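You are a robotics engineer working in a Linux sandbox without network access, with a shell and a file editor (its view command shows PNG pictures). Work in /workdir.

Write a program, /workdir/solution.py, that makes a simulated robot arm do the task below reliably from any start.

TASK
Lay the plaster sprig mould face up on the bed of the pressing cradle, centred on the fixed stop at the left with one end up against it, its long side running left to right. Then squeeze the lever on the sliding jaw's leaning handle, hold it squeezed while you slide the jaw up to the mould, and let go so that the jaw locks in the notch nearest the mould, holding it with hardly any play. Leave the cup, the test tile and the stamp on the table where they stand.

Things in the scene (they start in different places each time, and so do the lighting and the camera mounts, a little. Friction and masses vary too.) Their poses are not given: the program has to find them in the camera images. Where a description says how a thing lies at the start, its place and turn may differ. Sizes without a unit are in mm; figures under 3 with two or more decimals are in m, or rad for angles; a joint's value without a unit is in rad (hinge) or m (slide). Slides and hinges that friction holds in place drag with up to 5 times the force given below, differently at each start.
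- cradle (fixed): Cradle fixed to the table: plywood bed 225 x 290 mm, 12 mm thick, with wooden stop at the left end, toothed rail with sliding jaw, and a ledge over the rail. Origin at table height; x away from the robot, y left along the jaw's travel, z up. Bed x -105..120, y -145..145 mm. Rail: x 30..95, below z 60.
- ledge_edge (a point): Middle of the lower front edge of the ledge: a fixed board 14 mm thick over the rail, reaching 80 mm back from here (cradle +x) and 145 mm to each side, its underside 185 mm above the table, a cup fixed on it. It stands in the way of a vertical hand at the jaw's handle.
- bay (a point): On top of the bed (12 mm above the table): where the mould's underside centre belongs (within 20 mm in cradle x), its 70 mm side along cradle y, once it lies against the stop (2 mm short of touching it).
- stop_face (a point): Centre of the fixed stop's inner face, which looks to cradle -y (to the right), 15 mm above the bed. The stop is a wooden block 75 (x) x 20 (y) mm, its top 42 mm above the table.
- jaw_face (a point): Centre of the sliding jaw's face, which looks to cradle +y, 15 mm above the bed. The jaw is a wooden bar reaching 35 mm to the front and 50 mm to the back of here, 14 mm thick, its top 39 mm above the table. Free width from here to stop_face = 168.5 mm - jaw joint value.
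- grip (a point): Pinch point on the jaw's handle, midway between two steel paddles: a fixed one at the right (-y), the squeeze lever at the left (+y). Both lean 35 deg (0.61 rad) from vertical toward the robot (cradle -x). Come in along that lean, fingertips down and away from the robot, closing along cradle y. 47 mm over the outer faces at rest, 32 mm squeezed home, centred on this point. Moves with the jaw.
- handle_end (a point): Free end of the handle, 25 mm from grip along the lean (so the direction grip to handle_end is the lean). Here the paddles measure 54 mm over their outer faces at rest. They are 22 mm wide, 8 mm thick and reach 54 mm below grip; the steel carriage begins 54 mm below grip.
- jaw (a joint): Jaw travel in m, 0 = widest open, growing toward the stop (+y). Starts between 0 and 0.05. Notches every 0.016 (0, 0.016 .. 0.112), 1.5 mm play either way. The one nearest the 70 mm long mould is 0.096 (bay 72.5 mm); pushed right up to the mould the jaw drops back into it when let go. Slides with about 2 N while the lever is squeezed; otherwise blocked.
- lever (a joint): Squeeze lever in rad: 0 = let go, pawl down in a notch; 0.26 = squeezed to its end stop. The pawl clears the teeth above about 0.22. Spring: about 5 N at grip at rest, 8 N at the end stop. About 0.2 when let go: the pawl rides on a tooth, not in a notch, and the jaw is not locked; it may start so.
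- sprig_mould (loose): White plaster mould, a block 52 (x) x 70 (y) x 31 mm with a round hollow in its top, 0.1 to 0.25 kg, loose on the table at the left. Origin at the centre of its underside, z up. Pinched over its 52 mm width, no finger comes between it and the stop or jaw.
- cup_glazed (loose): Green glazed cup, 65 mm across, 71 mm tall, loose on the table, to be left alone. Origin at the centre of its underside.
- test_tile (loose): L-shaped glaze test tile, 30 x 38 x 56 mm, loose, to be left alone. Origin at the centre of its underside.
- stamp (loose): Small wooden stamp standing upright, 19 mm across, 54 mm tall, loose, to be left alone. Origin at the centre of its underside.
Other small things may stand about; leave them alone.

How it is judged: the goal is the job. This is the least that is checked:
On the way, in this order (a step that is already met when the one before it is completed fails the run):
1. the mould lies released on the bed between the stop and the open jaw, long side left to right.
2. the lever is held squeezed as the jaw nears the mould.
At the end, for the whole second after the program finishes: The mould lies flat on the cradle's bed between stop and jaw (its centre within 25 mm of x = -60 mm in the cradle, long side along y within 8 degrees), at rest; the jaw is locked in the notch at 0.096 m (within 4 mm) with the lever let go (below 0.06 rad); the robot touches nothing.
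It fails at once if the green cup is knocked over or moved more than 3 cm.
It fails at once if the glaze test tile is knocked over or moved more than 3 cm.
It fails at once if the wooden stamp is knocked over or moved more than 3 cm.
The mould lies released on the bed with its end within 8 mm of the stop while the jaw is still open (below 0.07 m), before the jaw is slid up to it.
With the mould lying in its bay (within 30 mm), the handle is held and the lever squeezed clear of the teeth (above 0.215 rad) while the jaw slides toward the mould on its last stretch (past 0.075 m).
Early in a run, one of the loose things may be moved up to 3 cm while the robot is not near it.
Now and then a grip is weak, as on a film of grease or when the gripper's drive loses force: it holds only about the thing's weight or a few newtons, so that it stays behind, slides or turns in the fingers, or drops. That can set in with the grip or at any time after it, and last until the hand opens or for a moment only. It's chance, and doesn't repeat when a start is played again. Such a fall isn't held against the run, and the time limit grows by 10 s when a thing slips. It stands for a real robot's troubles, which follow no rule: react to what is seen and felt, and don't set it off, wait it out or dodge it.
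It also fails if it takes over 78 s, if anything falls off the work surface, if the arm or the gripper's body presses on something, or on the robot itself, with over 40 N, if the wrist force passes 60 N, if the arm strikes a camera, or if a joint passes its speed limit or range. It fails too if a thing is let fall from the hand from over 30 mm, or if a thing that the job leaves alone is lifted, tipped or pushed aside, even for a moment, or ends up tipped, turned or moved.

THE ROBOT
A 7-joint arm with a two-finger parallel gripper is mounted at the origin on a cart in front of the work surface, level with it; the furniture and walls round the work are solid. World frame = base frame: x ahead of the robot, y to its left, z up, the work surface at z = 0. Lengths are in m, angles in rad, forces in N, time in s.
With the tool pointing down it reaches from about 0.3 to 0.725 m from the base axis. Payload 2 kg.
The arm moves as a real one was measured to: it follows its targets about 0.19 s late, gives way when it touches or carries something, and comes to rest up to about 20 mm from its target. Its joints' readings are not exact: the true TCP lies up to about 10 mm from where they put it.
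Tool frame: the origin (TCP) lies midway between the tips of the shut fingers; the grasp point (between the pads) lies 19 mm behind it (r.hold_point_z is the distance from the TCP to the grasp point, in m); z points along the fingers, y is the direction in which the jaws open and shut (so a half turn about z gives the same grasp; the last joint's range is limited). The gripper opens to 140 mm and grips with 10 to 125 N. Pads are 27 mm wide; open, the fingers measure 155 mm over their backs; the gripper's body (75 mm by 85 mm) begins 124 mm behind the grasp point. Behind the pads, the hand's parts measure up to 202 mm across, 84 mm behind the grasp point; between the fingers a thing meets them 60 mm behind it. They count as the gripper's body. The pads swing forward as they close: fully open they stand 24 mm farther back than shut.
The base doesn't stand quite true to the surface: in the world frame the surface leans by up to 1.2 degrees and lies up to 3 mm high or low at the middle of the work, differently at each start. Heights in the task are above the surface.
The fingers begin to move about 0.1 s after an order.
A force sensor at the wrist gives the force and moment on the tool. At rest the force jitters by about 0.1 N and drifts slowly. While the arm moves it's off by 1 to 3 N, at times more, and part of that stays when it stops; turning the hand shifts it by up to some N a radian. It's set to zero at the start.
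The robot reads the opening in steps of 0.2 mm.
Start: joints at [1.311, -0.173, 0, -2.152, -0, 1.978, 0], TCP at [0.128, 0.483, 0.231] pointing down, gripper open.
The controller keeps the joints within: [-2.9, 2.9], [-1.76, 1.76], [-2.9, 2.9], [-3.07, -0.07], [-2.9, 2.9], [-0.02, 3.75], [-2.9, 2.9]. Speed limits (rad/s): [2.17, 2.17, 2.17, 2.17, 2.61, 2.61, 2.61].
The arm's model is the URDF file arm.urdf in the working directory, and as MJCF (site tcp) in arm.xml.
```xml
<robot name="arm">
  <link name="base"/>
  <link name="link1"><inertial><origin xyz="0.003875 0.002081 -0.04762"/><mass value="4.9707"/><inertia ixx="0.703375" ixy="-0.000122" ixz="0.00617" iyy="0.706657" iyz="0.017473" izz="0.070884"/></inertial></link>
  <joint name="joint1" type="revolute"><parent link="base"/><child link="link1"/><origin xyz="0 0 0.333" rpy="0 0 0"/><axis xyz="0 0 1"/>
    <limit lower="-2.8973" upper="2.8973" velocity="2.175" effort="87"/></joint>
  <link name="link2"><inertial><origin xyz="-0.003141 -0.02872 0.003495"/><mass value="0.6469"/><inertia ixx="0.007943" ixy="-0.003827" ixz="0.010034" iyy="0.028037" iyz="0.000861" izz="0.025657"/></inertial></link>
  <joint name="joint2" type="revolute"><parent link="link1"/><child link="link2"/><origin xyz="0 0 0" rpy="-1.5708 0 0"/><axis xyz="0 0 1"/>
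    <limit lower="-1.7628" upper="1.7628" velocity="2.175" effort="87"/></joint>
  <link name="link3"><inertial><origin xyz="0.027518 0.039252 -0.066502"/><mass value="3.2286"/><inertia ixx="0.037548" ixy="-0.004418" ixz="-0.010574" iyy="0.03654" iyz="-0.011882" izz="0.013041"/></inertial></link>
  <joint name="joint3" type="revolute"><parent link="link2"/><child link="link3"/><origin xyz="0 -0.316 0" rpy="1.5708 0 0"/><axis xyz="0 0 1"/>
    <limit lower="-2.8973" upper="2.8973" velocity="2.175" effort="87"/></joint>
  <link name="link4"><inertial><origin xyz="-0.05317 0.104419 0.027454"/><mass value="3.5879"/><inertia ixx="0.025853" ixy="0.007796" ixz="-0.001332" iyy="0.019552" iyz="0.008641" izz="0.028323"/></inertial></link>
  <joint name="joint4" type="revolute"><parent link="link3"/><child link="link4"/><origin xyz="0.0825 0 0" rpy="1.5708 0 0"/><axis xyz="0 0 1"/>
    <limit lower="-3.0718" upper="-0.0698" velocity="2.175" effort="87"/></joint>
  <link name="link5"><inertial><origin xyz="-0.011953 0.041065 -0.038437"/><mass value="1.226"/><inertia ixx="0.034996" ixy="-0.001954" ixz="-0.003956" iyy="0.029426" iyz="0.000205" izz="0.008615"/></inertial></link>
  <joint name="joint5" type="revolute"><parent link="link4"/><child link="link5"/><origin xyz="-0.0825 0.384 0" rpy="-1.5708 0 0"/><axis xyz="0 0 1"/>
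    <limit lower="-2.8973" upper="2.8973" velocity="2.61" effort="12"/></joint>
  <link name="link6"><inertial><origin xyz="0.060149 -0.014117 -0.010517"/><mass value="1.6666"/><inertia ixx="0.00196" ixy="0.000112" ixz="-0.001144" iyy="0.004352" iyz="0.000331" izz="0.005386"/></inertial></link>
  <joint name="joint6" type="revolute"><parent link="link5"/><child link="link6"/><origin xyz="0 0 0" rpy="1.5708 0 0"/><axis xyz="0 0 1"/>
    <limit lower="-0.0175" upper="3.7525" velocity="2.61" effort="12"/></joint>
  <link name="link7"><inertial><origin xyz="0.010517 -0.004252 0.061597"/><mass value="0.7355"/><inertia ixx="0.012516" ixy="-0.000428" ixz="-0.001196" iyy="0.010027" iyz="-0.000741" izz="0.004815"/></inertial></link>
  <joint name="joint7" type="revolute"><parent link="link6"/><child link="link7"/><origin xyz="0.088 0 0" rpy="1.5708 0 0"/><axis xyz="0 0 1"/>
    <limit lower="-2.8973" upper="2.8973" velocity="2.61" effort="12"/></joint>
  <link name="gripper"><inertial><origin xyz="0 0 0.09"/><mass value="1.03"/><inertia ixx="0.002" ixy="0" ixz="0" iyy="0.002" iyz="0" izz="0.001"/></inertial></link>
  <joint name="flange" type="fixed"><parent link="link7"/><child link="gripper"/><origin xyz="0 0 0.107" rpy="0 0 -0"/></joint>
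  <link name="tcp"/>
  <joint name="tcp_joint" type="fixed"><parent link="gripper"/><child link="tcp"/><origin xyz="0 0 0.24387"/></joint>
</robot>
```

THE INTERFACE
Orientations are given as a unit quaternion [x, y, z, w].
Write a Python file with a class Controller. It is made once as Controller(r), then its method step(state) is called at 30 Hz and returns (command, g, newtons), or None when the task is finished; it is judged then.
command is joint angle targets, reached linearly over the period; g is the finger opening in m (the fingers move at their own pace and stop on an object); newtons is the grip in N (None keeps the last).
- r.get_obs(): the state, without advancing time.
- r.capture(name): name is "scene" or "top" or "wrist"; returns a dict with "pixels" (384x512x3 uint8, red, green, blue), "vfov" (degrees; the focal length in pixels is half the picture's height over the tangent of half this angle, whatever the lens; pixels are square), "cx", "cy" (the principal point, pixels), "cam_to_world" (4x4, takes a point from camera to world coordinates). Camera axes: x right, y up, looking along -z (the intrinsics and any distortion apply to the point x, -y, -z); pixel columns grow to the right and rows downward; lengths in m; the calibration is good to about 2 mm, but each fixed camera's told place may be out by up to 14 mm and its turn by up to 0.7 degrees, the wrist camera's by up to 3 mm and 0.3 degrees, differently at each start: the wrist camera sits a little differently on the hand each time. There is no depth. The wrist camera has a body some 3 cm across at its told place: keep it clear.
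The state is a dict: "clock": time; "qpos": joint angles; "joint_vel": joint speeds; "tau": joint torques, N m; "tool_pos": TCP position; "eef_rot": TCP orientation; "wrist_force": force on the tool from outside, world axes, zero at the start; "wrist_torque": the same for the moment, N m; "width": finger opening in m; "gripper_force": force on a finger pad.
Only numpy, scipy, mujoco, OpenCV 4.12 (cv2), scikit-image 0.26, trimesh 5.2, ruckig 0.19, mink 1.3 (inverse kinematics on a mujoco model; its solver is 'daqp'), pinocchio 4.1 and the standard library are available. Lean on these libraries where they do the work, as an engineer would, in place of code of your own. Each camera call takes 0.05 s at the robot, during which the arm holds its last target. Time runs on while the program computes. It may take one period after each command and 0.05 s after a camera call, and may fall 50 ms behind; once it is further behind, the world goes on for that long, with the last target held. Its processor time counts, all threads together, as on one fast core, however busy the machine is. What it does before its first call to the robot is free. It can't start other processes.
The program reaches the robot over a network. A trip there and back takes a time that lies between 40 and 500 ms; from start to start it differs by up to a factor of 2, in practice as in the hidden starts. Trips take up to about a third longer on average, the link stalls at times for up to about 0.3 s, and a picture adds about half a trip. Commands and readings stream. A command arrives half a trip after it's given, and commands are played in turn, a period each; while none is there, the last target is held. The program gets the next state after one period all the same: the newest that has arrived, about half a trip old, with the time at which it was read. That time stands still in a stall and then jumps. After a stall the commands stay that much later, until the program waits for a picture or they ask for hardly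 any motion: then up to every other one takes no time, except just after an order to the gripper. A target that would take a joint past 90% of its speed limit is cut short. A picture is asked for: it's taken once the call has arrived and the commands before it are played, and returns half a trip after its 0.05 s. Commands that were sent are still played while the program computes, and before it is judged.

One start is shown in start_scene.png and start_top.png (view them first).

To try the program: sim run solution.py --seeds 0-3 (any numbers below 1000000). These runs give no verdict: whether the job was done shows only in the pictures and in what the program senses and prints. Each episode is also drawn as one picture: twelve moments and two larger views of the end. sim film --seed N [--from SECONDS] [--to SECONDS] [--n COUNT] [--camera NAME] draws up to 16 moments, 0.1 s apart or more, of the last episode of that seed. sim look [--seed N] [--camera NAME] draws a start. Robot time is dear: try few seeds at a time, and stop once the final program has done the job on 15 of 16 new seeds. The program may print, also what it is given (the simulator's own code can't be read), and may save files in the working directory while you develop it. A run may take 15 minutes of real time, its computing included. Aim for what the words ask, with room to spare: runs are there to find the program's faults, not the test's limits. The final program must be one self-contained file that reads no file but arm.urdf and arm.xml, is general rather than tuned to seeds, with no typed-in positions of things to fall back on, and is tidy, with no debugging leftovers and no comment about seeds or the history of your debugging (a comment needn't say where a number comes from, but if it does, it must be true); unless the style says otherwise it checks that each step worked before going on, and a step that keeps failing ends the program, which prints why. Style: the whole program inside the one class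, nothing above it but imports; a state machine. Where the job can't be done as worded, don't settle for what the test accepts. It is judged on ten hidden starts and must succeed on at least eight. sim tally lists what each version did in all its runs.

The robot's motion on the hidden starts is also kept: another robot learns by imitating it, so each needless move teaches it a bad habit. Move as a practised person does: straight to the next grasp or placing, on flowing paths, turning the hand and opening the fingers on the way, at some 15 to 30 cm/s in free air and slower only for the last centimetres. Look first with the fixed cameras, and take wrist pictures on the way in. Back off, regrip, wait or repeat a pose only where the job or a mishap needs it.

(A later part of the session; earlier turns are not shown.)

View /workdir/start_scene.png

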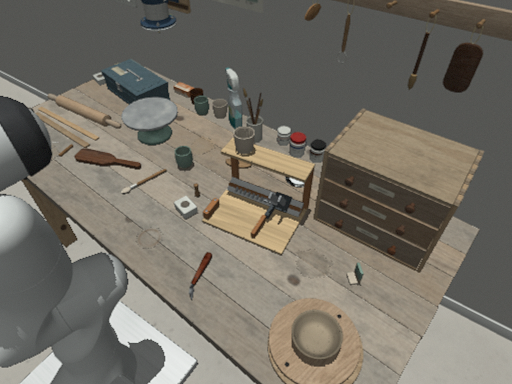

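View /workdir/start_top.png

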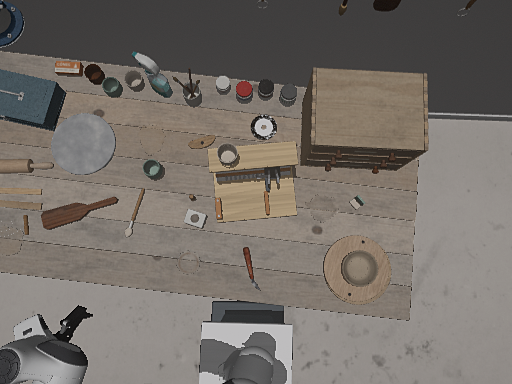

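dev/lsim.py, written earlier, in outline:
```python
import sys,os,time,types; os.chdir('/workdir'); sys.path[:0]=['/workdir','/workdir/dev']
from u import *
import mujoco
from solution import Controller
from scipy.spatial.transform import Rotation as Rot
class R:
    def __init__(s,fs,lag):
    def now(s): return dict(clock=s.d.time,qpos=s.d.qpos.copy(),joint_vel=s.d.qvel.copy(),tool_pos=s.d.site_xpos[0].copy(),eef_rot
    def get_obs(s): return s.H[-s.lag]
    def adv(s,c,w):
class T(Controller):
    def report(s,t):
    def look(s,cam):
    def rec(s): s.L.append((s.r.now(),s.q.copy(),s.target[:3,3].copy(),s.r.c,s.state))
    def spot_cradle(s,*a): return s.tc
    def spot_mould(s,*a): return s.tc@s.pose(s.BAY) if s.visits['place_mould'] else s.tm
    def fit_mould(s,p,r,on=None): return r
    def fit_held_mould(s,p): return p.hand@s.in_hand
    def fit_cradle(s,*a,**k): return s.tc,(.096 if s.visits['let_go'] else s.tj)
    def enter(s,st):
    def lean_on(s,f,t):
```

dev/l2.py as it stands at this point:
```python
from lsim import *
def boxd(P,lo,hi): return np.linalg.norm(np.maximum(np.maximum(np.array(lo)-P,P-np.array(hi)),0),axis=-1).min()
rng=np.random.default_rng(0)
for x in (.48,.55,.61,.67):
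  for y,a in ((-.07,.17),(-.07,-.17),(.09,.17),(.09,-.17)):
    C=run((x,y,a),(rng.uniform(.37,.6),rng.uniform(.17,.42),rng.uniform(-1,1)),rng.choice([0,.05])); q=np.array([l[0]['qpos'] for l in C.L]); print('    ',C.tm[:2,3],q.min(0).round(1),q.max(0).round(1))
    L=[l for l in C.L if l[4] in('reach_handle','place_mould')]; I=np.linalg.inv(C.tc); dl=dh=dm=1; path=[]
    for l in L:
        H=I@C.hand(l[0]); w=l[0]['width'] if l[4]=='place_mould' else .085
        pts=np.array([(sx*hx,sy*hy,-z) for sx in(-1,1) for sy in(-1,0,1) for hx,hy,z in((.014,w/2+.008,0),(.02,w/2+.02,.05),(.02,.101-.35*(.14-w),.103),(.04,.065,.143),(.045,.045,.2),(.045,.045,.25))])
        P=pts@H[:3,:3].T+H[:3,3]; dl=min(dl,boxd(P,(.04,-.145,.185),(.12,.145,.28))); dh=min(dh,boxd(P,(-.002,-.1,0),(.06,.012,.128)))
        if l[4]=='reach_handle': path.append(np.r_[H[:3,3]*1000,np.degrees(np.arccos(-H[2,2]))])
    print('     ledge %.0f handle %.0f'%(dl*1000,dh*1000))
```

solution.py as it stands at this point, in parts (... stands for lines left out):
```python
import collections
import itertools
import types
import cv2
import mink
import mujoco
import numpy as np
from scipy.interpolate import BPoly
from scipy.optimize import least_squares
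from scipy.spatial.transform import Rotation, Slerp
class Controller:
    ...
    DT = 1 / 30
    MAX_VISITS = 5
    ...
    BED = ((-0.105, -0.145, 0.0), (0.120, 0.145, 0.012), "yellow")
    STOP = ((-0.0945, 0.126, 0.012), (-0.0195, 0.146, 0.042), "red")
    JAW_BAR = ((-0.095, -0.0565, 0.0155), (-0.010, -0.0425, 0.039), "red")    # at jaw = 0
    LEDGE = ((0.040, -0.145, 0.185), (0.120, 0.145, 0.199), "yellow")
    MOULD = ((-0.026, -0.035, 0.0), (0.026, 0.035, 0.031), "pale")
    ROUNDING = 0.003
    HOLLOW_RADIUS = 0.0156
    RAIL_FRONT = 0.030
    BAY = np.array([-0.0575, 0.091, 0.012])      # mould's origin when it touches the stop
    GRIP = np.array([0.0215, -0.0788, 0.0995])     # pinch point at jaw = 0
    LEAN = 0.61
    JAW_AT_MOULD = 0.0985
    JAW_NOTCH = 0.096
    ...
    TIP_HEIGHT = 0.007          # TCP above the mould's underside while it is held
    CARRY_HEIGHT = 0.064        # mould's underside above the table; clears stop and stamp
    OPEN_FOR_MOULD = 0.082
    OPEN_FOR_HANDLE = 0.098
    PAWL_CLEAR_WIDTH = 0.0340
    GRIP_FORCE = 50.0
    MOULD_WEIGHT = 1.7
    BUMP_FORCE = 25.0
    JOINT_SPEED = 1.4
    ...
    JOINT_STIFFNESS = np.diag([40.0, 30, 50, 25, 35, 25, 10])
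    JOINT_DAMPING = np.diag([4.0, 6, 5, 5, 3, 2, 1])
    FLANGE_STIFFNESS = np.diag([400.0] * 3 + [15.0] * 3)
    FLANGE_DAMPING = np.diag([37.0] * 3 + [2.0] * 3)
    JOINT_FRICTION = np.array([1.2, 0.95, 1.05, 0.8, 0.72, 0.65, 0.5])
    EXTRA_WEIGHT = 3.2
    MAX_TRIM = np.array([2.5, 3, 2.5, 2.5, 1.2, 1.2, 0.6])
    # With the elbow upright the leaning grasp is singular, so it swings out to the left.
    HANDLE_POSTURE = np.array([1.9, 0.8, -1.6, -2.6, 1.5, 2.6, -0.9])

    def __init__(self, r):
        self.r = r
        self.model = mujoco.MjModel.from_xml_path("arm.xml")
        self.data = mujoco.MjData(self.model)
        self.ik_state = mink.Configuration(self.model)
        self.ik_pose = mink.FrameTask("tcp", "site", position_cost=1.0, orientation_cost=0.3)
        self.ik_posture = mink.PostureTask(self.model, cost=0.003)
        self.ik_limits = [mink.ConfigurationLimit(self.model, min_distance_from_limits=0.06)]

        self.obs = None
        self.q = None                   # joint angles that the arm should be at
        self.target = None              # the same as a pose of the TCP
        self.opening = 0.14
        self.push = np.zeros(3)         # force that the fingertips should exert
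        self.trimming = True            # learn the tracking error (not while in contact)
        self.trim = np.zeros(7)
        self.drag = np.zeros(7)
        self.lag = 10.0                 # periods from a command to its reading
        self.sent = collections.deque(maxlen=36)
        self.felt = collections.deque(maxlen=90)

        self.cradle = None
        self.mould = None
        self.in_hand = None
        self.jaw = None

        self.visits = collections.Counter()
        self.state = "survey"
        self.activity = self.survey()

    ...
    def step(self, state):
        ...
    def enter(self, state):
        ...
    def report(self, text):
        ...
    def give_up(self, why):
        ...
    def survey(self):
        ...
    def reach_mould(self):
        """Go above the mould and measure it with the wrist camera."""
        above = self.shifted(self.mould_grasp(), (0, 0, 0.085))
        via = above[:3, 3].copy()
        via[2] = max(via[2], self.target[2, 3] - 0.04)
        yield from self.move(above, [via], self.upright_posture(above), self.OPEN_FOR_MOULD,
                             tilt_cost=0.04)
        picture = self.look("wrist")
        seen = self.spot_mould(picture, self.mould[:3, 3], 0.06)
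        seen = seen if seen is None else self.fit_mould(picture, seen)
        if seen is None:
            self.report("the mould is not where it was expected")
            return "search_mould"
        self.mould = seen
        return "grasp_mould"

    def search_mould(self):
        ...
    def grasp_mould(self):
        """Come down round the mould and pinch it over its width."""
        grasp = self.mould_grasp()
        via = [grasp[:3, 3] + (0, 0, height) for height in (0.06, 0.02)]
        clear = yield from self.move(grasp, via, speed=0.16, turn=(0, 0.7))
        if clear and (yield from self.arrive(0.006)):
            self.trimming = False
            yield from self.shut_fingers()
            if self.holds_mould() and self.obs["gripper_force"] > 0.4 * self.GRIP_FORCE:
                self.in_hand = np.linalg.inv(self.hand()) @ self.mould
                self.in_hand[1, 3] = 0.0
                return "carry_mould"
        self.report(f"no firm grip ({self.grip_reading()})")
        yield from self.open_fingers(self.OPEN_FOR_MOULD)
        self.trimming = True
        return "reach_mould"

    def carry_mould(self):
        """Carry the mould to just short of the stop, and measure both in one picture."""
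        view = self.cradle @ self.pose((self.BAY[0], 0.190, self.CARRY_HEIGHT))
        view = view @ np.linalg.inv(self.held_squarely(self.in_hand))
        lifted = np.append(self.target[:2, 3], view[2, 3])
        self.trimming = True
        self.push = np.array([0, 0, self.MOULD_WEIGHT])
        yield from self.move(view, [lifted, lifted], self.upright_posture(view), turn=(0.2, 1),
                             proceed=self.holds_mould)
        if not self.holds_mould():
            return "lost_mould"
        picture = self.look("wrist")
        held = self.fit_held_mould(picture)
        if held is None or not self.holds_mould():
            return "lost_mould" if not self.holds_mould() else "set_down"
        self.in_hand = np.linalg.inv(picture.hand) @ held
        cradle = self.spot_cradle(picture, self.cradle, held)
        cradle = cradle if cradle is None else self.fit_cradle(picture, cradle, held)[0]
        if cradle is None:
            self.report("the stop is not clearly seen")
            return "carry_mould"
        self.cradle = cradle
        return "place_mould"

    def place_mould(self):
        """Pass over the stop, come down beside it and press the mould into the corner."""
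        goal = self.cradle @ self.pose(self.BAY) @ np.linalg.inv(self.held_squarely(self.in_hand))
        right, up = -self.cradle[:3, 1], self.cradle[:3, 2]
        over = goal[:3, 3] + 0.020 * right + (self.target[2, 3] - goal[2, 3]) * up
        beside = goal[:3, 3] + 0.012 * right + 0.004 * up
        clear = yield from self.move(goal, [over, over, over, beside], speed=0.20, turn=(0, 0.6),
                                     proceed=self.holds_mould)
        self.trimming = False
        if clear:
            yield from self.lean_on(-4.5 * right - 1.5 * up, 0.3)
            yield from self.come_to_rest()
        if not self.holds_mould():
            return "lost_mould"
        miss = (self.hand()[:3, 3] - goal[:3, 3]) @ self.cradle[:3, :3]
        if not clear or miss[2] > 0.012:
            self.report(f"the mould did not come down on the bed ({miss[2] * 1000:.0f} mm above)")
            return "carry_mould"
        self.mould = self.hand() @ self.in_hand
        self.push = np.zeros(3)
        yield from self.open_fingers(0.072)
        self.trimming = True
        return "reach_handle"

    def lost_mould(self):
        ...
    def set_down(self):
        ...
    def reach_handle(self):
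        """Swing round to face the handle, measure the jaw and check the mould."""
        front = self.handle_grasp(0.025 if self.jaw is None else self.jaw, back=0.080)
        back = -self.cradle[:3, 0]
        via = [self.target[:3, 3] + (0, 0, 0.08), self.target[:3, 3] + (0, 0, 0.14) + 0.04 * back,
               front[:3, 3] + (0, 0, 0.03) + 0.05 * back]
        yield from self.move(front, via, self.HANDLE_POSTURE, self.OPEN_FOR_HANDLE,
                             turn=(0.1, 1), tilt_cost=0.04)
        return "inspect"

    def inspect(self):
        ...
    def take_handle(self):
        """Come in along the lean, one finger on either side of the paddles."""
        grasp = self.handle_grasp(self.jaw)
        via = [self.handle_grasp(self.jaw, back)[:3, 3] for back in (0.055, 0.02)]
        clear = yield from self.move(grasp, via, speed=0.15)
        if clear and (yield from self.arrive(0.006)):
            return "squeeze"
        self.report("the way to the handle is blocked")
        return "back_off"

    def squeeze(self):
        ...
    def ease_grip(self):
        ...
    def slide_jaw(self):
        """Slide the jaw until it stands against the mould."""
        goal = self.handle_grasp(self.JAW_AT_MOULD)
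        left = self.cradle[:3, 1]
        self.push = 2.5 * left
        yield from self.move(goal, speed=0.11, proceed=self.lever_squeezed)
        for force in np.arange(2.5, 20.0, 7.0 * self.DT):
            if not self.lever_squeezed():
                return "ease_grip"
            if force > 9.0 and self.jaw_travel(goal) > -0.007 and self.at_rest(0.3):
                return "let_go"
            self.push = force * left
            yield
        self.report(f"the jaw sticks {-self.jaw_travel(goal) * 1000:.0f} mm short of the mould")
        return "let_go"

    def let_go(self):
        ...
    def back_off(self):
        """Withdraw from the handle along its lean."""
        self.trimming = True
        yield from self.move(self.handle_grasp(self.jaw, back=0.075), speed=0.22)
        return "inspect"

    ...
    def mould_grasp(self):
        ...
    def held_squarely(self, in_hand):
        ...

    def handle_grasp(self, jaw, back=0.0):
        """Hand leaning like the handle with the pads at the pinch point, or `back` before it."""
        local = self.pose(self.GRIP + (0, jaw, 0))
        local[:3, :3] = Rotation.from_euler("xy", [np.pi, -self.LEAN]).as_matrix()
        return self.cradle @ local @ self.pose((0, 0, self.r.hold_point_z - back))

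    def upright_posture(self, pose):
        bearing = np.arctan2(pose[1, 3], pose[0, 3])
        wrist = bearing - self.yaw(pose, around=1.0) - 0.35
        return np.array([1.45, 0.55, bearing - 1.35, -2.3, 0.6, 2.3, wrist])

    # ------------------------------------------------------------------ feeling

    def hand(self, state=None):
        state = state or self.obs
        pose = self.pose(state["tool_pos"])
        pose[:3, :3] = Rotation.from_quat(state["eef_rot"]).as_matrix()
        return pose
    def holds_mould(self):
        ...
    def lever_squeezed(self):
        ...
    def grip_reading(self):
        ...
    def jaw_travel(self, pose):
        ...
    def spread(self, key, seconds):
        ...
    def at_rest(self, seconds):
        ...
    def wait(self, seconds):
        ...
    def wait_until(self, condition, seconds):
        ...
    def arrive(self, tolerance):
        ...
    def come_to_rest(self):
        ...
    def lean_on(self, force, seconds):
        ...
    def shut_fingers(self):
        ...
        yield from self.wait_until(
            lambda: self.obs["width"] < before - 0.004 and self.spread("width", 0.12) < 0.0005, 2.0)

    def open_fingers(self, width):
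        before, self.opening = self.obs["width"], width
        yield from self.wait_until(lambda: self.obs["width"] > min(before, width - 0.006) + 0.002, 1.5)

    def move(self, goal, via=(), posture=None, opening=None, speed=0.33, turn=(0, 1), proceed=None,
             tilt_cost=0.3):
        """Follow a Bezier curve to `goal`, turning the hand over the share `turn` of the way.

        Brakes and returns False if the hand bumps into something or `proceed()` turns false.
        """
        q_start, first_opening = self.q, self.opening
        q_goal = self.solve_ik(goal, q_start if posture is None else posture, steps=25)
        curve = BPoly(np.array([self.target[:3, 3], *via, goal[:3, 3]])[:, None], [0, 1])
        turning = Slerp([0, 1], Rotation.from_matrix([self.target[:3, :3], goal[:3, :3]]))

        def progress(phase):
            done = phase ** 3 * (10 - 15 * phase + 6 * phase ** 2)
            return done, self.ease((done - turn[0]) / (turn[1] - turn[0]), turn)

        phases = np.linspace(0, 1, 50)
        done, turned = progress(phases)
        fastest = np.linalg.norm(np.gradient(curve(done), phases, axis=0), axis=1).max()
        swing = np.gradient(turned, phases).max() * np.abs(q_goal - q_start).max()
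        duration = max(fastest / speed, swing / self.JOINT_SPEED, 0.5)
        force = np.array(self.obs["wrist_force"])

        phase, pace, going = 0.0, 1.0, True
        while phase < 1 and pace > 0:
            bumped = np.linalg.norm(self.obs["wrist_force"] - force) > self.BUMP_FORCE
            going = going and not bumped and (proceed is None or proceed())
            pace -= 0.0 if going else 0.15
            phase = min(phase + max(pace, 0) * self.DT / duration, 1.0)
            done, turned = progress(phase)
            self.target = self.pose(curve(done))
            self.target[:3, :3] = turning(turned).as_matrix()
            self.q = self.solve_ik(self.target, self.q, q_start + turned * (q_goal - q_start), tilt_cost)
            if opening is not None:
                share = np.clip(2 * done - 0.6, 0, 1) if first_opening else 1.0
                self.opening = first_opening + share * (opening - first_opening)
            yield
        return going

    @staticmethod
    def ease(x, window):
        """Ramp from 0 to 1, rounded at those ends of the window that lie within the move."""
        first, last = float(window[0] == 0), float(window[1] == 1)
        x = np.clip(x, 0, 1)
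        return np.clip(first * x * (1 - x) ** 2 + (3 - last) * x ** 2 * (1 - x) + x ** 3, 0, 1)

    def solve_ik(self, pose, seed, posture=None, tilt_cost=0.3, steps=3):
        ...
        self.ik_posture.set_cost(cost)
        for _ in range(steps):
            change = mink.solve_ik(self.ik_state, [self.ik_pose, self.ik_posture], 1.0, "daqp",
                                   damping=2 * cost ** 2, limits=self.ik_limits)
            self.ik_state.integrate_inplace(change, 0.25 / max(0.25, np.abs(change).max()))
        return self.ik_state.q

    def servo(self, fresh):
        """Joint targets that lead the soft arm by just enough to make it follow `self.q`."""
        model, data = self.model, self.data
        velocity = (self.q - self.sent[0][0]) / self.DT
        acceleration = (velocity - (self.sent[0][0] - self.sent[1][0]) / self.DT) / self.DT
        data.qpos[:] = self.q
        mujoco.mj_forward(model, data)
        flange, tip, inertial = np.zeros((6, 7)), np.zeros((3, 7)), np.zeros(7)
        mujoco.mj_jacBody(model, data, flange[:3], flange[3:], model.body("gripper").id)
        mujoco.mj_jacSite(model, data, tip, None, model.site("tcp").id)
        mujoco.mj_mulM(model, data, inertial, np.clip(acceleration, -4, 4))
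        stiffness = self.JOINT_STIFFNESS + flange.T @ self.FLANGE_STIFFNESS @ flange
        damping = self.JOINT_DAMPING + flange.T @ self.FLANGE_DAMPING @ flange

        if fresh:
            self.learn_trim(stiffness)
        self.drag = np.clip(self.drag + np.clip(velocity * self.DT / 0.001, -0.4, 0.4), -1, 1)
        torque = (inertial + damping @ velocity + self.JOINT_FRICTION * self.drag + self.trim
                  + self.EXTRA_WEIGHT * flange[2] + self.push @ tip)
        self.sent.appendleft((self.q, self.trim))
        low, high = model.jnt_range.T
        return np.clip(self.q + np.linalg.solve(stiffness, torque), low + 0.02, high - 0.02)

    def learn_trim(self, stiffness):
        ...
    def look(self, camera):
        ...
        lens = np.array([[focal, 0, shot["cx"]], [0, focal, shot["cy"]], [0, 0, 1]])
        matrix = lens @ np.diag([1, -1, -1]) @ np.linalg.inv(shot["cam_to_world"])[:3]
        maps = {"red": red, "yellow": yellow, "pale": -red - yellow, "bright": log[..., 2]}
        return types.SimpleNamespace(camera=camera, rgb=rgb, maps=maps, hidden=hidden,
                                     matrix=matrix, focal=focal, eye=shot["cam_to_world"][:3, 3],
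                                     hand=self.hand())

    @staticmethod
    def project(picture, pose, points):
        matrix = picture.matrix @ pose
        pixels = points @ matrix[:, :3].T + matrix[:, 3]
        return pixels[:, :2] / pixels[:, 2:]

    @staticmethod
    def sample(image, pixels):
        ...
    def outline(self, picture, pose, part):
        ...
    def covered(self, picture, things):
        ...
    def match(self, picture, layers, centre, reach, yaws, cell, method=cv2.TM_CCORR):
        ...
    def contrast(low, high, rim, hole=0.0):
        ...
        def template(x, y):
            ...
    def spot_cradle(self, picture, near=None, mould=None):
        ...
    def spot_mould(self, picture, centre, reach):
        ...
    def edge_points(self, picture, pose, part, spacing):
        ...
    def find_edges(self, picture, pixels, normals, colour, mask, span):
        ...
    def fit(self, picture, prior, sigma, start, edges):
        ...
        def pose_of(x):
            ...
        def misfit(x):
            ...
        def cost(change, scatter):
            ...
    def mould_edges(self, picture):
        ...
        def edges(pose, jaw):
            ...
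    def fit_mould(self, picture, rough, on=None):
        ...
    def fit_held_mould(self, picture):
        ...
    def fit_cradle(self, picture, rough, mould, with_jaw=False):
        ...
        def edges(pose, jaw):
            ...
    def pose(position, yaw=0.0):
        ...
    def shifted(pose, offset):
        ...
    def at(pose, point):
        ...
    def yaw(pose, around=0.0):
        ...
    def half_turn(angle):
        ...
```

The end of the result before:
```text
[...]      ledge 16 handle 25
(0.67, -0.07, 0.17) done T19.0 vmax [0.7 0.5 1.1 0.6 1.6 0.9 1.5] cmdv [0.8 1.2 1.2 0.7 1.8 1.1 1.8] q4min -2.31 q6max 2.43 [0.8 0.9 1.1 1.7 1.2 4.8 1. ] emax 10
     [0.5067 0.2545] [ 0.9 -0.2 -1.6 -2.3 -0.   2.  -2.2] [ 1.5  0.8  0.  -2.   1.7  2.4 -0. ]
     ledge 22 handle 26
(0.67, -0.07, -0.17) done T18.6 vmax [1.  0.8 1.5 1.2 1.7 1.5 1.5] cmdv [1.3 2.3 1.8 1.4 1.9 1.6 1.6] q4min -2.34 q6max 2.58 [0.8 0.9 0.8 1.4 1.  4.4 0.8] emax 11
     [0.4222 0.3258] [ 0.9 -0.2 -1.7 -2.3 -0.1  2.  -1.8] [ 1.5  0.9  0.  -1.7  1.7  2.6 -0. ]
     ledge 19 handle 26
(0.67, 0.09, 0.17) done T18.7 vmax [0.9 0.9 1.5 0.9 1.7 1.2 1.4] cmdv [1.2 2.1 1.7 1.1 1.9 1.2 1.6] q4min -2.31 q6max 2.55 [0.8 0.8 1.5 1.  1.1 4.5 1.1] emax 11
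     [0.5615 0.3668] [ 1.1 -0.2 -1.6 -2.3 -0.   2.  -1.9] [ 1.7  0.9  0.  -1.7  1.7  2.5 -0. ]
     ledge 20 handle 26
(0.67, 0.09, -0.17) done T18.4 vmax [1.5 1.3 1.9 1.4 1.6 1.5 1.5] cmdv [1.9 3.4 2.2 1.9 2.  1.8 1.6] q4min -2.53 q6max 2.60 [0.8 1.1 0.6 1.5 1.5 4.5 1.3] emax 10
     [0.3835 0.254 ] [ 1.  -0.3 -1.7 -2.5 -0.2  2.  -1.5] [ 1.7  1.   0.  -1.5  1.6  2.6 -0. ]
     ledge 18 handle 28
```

```bash
cd /workdir/dev; cat > l3.py <<'E'
from lsim import *
C=run((.48,.09,-.17),(.37,.38,0),.03)
t=np.array([l[0]['clock'] for l in C.L]); A=lambda f:np.array([f(l) for l in C.L])
plot([('j%d'%(j+1),[(t,A(lambda l:l[1][j])),(t,A(lambda l:l[3][j]))]) for j in range(7)]+[('err',[(t,A(lambda l:l[0]['tool_pos'][k]-l[2][k])) for k in range(3)]),('speed',[(t[1:],np.linalg.norm(np.diff(A(lambda l:l[0]['tool_pos']),axis=0),axis=1)*30)])],'m1.png',H=110)
E
python l3.py
```

View /workdir/m1.png

```text
(0.48, 0.09, -0.17) done T17.5 vmax [3.1 3.6 3.5 2.3 2.  1.4 1.3] cmdv [5.3 8.3 5.1 6.2 3.1 4.5 2. ] q4min -2.94 q6max 2.52 [0.8 1.  0.7 1.9 0.9 4.3 0.4] emax 23
```

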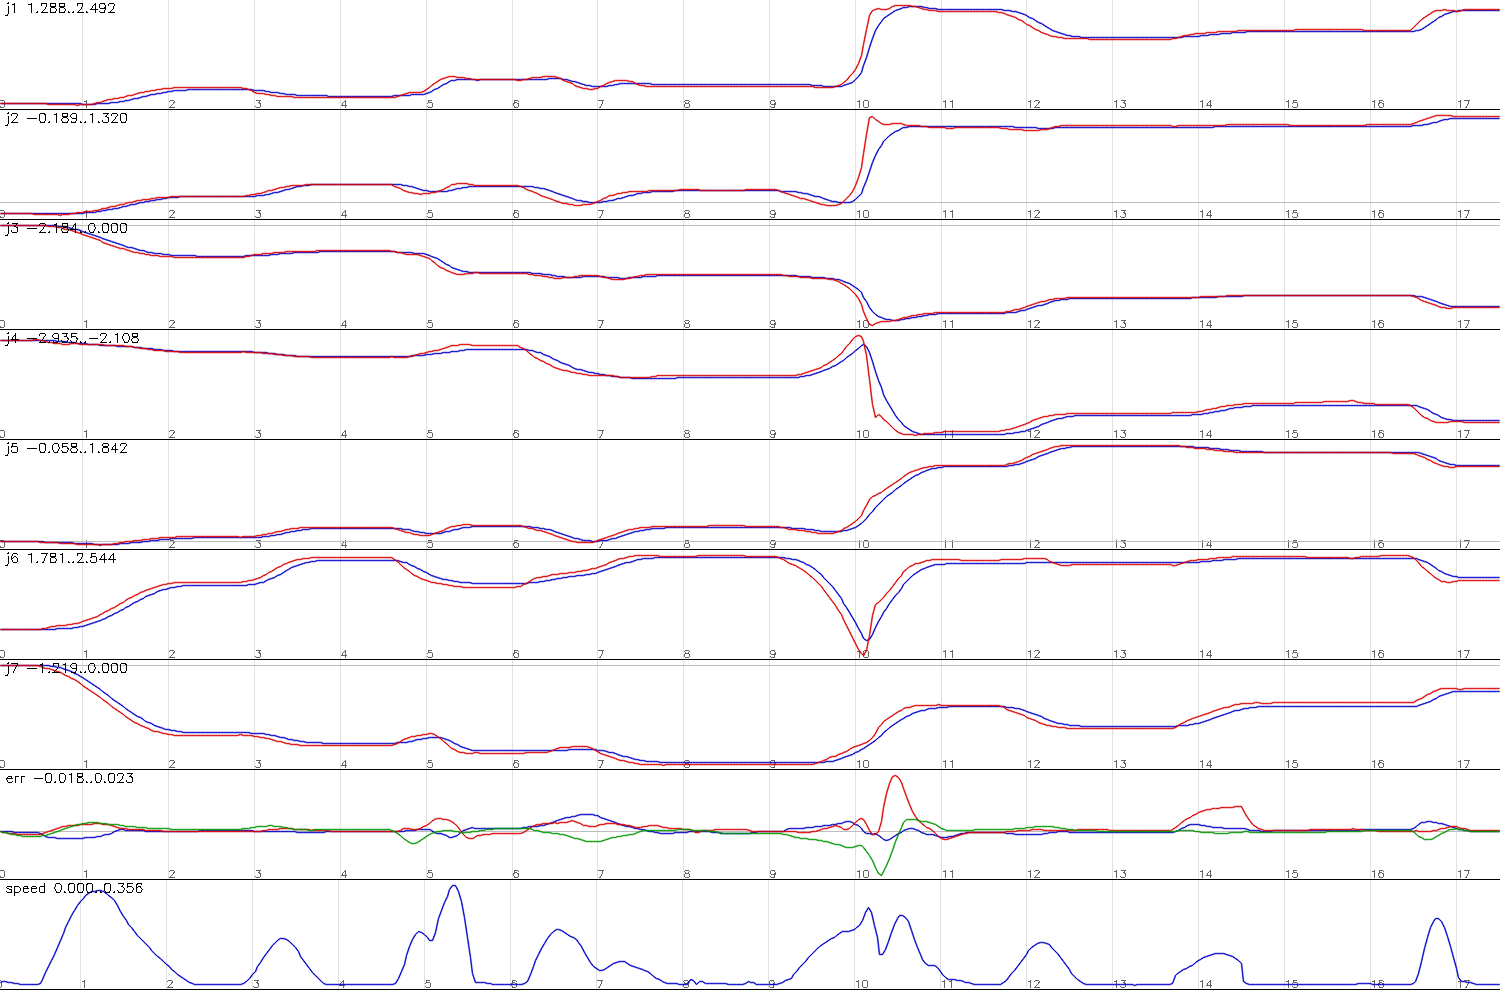

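```bash
cd /workdir; python - <<'E'
s=open('solution.py').read()
a=s.index('    def move(self'); b=s.index('    def servo(self')
s=s[:a]+'''    def move(self, goal, via=(), elbow=None, opening=None, speed=0.33, proceed=None):
        """Flow to `goal` on a Bezier curve in joint space.

        `via` lists the curve's inner control points as (position, share of the hand's turn).
        Brakes and returns False if the hand bumps into something or `proceed()` turns false.
        """
        q_goal = self.solve_ik(goal, self.q) if elbow is None else self.solve_posture(goal, elbow)
        turning = Slerp([0, 1], Rotation.from_matrix([self.target[:3, :3], goal[:3, :3]]))
        controls = [self.q]
        for position, share in via:
            pose = self.pose(position)
            pose[:3, :3] = turning(share).as_matrix()
            controls.append(self.solve_ik(pose, self.q + share * (q_goal - self.q)))
        curve = BPoly(np.array(controls + [q_goal])[:, None], [0, 1])

        phases = np.linspace(0, 1, 40)
        joints = curve(self.minimum_jerk(phases))
        tips = np.array([self.forward(q)[:3, 3] for q in joints])
        duration = max(np.linalg.norm(np.gradient(tips, phases, axis=0), axis=1).max() / speed,
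                       np.abs(np.gradient(joints, phases, axis=0)).max() / self.JOINT_SPEED, 0.5)

        force, first_opening = np.array(self.obs["wrist_force"]), self.opening
        phase, pace, going = 0.0, 1.0, True
        while phase < 1 and pace > 0:
            bumped = np.linalg.norm(self.obs["wrist_force"] - force) > self.BUMP_FORCE
            going = going and not bumped and (proceed is None or proceed())
            pace = pace if going else max(pace - 0.15, 0.0)
            phase = min(phase + pace * self.DT / duration, 1.0)
            self.q = curve(self.minimum_jerk(phase))
            self.target = self.forward(self.q)
            if opening is not None:
                self.opening = np.interp(phase, (0.5, 0.8), (first_opening, opening))
            yield
        return going

    @staticmethod
    def minimum_jerk(phase):
        return phase ** 3 * (10 - 15 * phase + 6 * phase ** 2)

    def forward(self, q):
        self.data.qpos[:] = q
        mujoco.mj_kinematics(self.model, self.data)
        tcp = self.data.site("tcp")
        pose = self.pose(tcp.xpos)
        pose[:3, :3] = tcp.xmat.reshape(3, 3)
        return pose

    def solve_ik(self, pose, seed, extra=(), steps=5):
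        self.ik_state.update(seed)
        self.ik_pose.set_target(mink.SE3.from_matrix(pose))
        for _ in range(steps):
            change = mink.solve_ik(self.ik_state, [self.ik_pose, *extra], 1.0, "daqp",
                                   damping=2e-5, limits=self.ik_limits)
            self.ik_state.integrate_inplace(change, 0.3 / max(0.3, np.abs(change).max()))
        return self.ik_state.q

    def solve_posture(self, pose, elbow):
        """Joint angles for `pose` with the elbow leaning out to the left by the angle `elbow`."""
        bearing = np.arctan2(pose[1, 3], pose[0, 3])
        lean = (0, 0.32 * np.sin(elbow), 0.32 * np.cos(elbow))
        shoulder = self.pose(self.model.body("link1").pos, bearing)
        self.ik_elbow.set_target(mink.SE3.from_translation(self.at(shoulder, lean)))
        wrist = bearing - self.yaw(pose, around=1.0) - elbow
        seed = np.array([bearing + 1.3, elbow, -1.3, -2.4, 1.4 * elbow, 2.4, wrist])
        return self.solve_ik(pose, self.solve_ik(pose, seed, [self.ik_elbow], steps=12), steps=2)

'''+s[b:]
s=s.replace('        self.ik_posture = mink.PostureTask(self.model, cost=0.003)\n','        self.ik_elbow = mink.FrameTask("link4", "body", position_cost=0.03, orientation_cost=0.0)\n')
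a=s.index('    def upright_posture'); b=s.index('    # ------------------------------------------------------------------ feeling')
s=s[:a]+s[b:]
a=s.index('    # With the elbow upright'); b=s.index('    def __init__')
s=s[:a]+'''    # With the elbow upright the leaning grasp is singular, so it leans out to the left: a little
    # from the first move on, and farther for the handle.
    ELBOW_AT_MOULD = 0.45
    ELBOW_AT_HANDLE = 0.80

'''+s[b:]
s=s.replace('''        yield from self.move(above, [via], self.upright_posture(above), self.OPEN_FOR_MOULD,
                             tilt_cost=0.04)''','''        yield from self.move(above, [(via, 0.8)], self.ELBOW_AT_MOULD, self.OPEN_FOR_MOULD)''')
s=s.replace('''        via = [grasp[:3, 3] + (0, 0, height) for height in (0.06, 0.02)]
        clear = yield from self.move(grasp, via, speed=0.16, turn=(0, 0.7))''','''        via = [(grasp[:3, 3] + (0, 0, height), 1.0) for height in (0.06, 0.02)]
        clear = yield from self.move(grasp, via, speed=0.16)''')
s=s.replace('''        yield from self.move(view, [lifted, lifted], self.upright_posture(view), turn=(0.2, 1),
''','''        yield from self.move(view, [(lifted, 0.0), (lifted, 0.3)], self.ELBOW_AT_MOULD,
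''')
s=s.replace('''        clear = yield from self.move(goal, [over, over, over, beside], speed=0.20, turn=(0, 0.6),
                                     proceed=self.holds_mould)''','''        via = [(over, 1.0), (over, 1.0), (over, 1.0), (beside, 1.0)]
        clear = yield from self.move(goal, via, speed=0.22, proceed=self.holds_mould)''')
s=s.replace('''        via = [self.target[:3, 3] + (0, 0, 0.08), self.target[:3, 3] + (0, 0, 0.14) + 0.04 * back,
               front[:3, 3] + (0, 0, 0.03) + 0.05 * back]
        yield from self.move(front, via, self.HANDLE_POSTURE, self.OPEN_FOR_HANDLE,
                             turn=(0.1, 1), tilt_cost=0.04)''','''        via = [(self.target[:3, 3] + (0, 0, 0.08), 0.0),
               (self.target[:3, 3] + (0, 0, 0.14) + 0.04 * back, 0.35),
               (front[:3, 3] + (0, 0, 0.03) + 0.05 * back, 0.8)]
        yield from self.move(front, via, self.ELBOW_AT_HANDLE, self.OPEN_FOR_HANDLE)''')
s=s.replace("via = [self.handle_grasp(self.jaw, back)[:3, 3] for back in (0.055, 0.02)]","via = [(self.handle_grasp(self.jaw, back)[:3, 3], 1.0) for back in (0.055, 0.02)]")
s=s.replace("        yield from self.move(goal, speed=0.11, proceed=self.lever_squeezed)","        yield from self.move(goal, self.straight_to(goal), speed=0.11, proceed=self.lever_squeezed)")
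s=s.replace("        yield from self.move(self.handle_grasp(self.jaw, back=0.075), speed=0.22)","        clear = self.handle_grasp(self.jaw, back=0.075)\n        yield from self.move(clear, self.straight_to(clear), speed=0.20)")
s=s.replace('''    @staticmethod
    def minimum_jerk''','''    def straight_to(self, goal):
        """Control points that keep the fingertips on the straight line to `goal`."""
        start = self.target[:3, 3]
        return [(start + share * (goal[:3, 3] - start), share) for share in (0.25, 0.5, 0.75)]

    @staticmethod
    def minimum_jerk''')
open('solution.py','w').write(s)
s=open('dev/l2.py').read()
s=s.replace("    print('     ledge","""    S=np.array([(I@np.r_[l[2],1])[:3] for l in C.L if l[4]=='slide_jaw']); Pl=np.array([(I@np.r_[l[2],1])[:3] for l in C.L if l[4]=='place_mould']); k=np.argmax(Pl[:,2]-.007<.045)
    Ca=np.array([l[2] for l in C.L if l[4]=='carry_mould']); k2=np.argmax(np.linalg.norm(Ca[:,:2]-Ca[0,:2],axis=1)>.015)
    print('     slide dev',(np.ptp(S,axis=0)*1000).round(1),'gap at stop top %.0f, z over stop %.0f, carry z at 15mm %.0f'%((.091-Pl[k,1])*1000,(Pl[np.argmax(Pl[:,1]<.091),2]-.007)*1000,Ca[k2,2]*1000-7),end='')
    print('     ledge""")
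open('dev/l2.py','w').write(s)
E
cd dev; python l2.py | grep -v inspect; python l3.py
```

View /workdir/m1.png

```text
(0.48, -0.07, 0.17) done T20.1 vmax [1.  1.  1.  0.7 1.4 0.9 1.4] cmdv [1.1 1.1 1.  0.7 1.4 0.9 1.5] q4min -2.88 q6max 2.55 [0.8 0.9 1.1 1.6 1.  5.1 1.1] emax 9
     [0.5165 0.2374] [ 1.3 -0.2 -2.3 -2.9  0.   2.  -2.1] [ 2.3  0.9  0.  -2.   1.8  2.5 -0. ]
     slide dev [ 0.6 98.5  0.5] gap at stop top 18, z over stop 63, carry z at 15mm 59     ledge 25 handle 26
(0.48, -0.07, -0.17) done T20.2 vmax [1.2 1.2 1.3 0.9 1.4 0.7 1. ] cmdv [1.3 1.4 1.4 0.9 1.4 0.8 1.1] q4min -2.90 q6max 2.74 [0.8 1.1 1.  1.5 1.4 4.3 1.1] emax 10
     [0.5571 0.3982] [ 1.3 -0.2 -2.3 -2.9  0.   1.9 -1.8] [ 2.3  1.   0.  -1.6  1.9  2.7 -0. ]
     slide dev [ 0.5 98.5  0.2] gap at stop top 16, z over stop 64, carry z at 15mm 54     ledge 22 handle 21
(0.48, 0.09, 0.17) done T19.2 vmax [1.4 1.3 1.3 1.  1.4 0.8 1.4] cmdv [1.5 1.5 1.4 1.1 1.4 0.9 1.4] q4min -2.89 q6max 2.73 [0.8 0.9 1.3 2.  0.9 6.  1.2] emax 10
     [0.5378 0.3059] [ 1.3 -0.2 -2.2 -2.9  0.   2.  -2.4] [ 2.6  1.   0.  -1.9  1.9  2.7 -0. ]
     slide dev [ 0.6 98.5  0.2] gap at stop top 16, z over stop 64, carry z at 15mm 66     ledge 22 handle 22
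(0.48, 0.09, -0.17) done T18.1 vmax [1.2 1.3 1.4 1.  1.  1.  1.4] cmdv [1.4 1.5 1.4 1.1 1.  1.2 1.6] q4min -2.95 q6max 3.15 [0.8 1.3 0.5 1.1 0.8 6.  1.2] emax 9
     [0.3706 0.3844] [ 1.3 -0.2 -2.1 -3.   0.   2.  -1.5] [ 2.6  1.   0.  -2.1  1.7  3.1 -0. ]
     slide dev [ 0.6 48.5  0.6] gap at stop top 14, z over stop 66, carry z at 15mm 57     ledge 18 handle 19
(0.55, -0.07, 0.17) done T19.4 vmax [1.  0.7 1.2 1.  1.4 0.6 1.3] cmdv [1.1 0.9 1.3 1.1 1.5 0.6 1.4] q4min -2.68 q6max 2.44 [0.8 0.8 1.2 3.1 1.1 5.6 1.1] emax 10
     [0.5378 0.2139] [ 1.2 -0.2 -2.1 -2.7  0.   2.  -2.4] [ 1.9  0.8  0.  -2.   1.8  2.4 -0. ]
     slide dev [ 0.8 98.5  0.1] gap at stop top 13, z over stop 63, carry z at 15mm 62     ledge 27 handle 27
(0.55, -0.07, -0.17) done T18.6 vmax [1.1 0.8 1.4 0.7 1.4 0.5 1.4] cmdv [1.2 1.1 1.5 0.8 1.4 0.7 1.5] q4min -2.70 q6max 2.67 [0.8 1.2 0.6 1.2 0.9 5.8 1. ] emax 10
     [0.4389 0.2757] [ 1.3 -0.2 -2.1 -2.7  0.   2.  -1.8] [ 2.1  0.8  0.  -2.2  1.8  2.7 -0. ]
     slide dev [ 0.1 48.5  0. ] gap at stop top 13, z over stop 64, carry z at 15mm 56     ledge 23 handle 26
(0.55, 0.09, 0.17) done T18.1 vmax [1.1 0.7 1.4 0.7 1.4 0.4 1.1] cmdv [1.4 1.1 1.4 0.7 1.4 0.7 1.2] q4min -2.68 q6max 2.67 [0.8 1.2 0.6 2.1 0.9 4.9 1.4] emax 12
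     [0.3986 0.3377] [ 1.3 -0.2 -2.1 -2.7  0.   2.  -1.9] [ 2.3  0.8  0.  -2.2  1.8  2.7 -0. ]
     slide dev [ 0.5 98.5  0.2] gap at stop top 13, z over stop 64, carry z at 15mm 61     ledge 23 handle 27
(0.55, 0.09, -0.17) done T18.6 vmax [1.3 0.7 1.4 0.9 1.1 0.7 1.4] cmdv [1.4 1.  1.5 1.  1.1 0.7 1.5] q4min -2.73 q6max 2.93 [0.8 0.9 1.3 1.3 0.8 5.7 0.9] emax 10
     [0.4582 0.4193] [ 1.3 -0.2 -2.  -2.7  0.   2.  -2.2] [ 2.3  0.8  0.  -1.8  1.6  2.9 -0. ]
     slide dev [ 0.2 48.5  0.1] gap at stop top 13, z over stop 66, carry z at 15mm 57     ledge 20 handle 22
(0.61, -0.07, 0.17) done T18.9 vmax [0.8 0.5 1.3 0.5 1.4 0.3 1.2] cmdv [0.9 0.8 1.4 0.6 1.5 0.4 1.2] q4min -2.50 q6max 2.36 [0.8 0.9 1.3 2.2 1.1 5.4 1.1] emax 10
     [0.5277 0.3326] [ 1.2 -0.2 -1.9 -2.5  0.   2.  -2.2] [ 1.6  0.8  0.  -1.8  1.8  2.4 -0. ]
     slide dev [ 0.2 48.5  0. ] gap at stop top 14, z over stop 63, carry z at 15mm 54     ledge 22 handle 27
(0.61, -0.07, -0.17) done T19.8 vmax [1.2 0.5 1.4 0.8 1.4 0.5 1. ] cmdv [1.2 0.8 1.5 0.9 1.4 0.5 1. ] q4min -2.52 q6max 2.68 [0.8 1.2 0.5 1.3 0.7 5.8 0.6] emax 10
     [0.4011 0.3504] [ 1.1 -0.2 -1.9 -2.5  0.   2.  -1.8] [ 2.2  0.8  0.  -2.   1.8  2.7 -0. ]
     slide dev [ 0.4 98.5  0.2] gap at stop top 14, z over stop 63, carry z at 15mm 52     ledge 20 handle 24
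(0.61, 0.09, 0.17) done T18.6 vmax [1.3 0.5 1.4 0.8 1.4 0.4 1.5] cmdv [1.9 1.  1.5 1.1 1.5 0.6 1.7] q4min -2.50 q6max 2.62 [0.8 1.1 0.6 7.9 0.8 5.8 0.6] emax 11
     [0.4414 0.2915] [ 1.3 -0.2 -1.9 -2.5  0.   2.  -2.3] [ 2.1  0.8  0.  -2.   1.8  2.6 -0. ]
     slide dev [ 0.4 98.5  0.2] gap at stop top 14, z over stop 63, carry z at 15mm 63     ledge 20 handle 25
(0.61, 0.09, -0.17) done T17.7 vmax [1.4 0.5 1.4 1.1 1.1 0.7 1. ] cmdv [1.8 0.8 1.5 1.3 1.1 0.6 1.2] q4min -2.55 q6max 2.80 [0.8 1.3 0.4 4.2 0.7 4.7 0.8] emax 9
     [0.4523 0.3129] [ 1.2 -0.2 -1.8 -2.6  0.   2.  -1.5] [ 2.   0.8  0.  -1.7  1.6  2.8 -0. ]
     slide dev [ 0.1 48.5  0.1] gap at stop top 14, z over stop 64, carry z at 15mm 60     ledge 19 handle 23
(0.67, -0.07, 0.17) done T19.2 vmax [0.8 0.5 1.1 0.5 1.4 0.3 1.2] cmdv [0.8 0.9 1.2 0.5 1.6 0.4 1.3] q4min -2.31 q6max 2.38 [0.8 0.9 1.1 2.2 1.  5.3 0.8] emax 10
     [0.5067 0.2545] [ 0.9 -0.2 -1.7 -2.3  0.   2.  -2.2] [ 1.7  0.9  0.  -2.   1.7  2.4 -0. ]
     slide dev [ 0.7 98.5  0.1] gap at stop top 14, z over stop 63, carry z at 15mm 55     ledge 17 handle 27
(0.67, -0.07, -0.17) done T19.0 vmax [1.2 0.5 1.4 0.9 1.4 0.5 1.1] cmdv [1.2 0.9 1.4 1.  1.6 0.7 1.2] q4min -2.34 q6max 2.60 [0.8 1.3 0.5 1.5 0.7 5.5 0.7] emax 11
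     [0.4222 0.3258] [ 0.9 -0.2 -1.7 -2.3  0.   2.  -1.8] [ 2.1  0.9  0.  -1.7  1.7  2.6 -0. ]
     slide dev [ 0.1 48.5  0. ] gap at stop top 14, z over stop 63, carry z at 15mm 54     ledge 16 handle 28
(0.67, 0.09, 0.17) done T18.7 vmax [1.  0.5 1.3 0.8 1.4 0.4 1.4] cmdv [1.1 0.9 1.3 0.8 1.6 0.5 1.5] q4min -2.31 q6max 2.52 [0.8 1.2 1.1 1.1 0.8 5.4 1. ] emax 11
     [0.5615 0.3668] [ 1.1 -0.2 -1.7 -2.3  0.   1.9 -1.9] [ 1.7  0.9  0.  -1.6  1.7  2.5 -0. ]
     slide dev [ 0.1 48.5  0. ] gap at stop top 14, z over stop 63, carry z at 15mm 60     ledge 17 handle 28
(0.67, 0.09, -0.17) done T19.6 vmax [1.4 0.5 1.4 1.2 1.2 0.9 1.2] cmdv [1.5 0.9 1.5 1.2 1.4 0.9 1.3] q4min -2.50 q6max 2.73 [0.8 1.1 0.8 1.6 0.8 5.4 1.3] emax 10
     [0.3835 0.254 ] [ 1.  -0.2 -1.9 -2.5  0.   2.  -1.5] [ 2.4  0.9  0.  -1.5  1.5  2.7 -0. ]
     slide dev [ 0.1 48.5  0.1] gap at stop top 14, z over stop 64, carry z at 15mm 53     ledge 18 handle 28
(0.48, 0.09, -0.17) done T18.6 vmax [1.3 1.3 1.4 1.  1.3 1.1 1.4] cmdv [1.4 1.5 1.5 1.1 1.4 1.2 1.6] q4min -2.95 q6max 3.56 [0.8 1.2 0.5 1.2 0.8 5.1 0.5] emax 10
```

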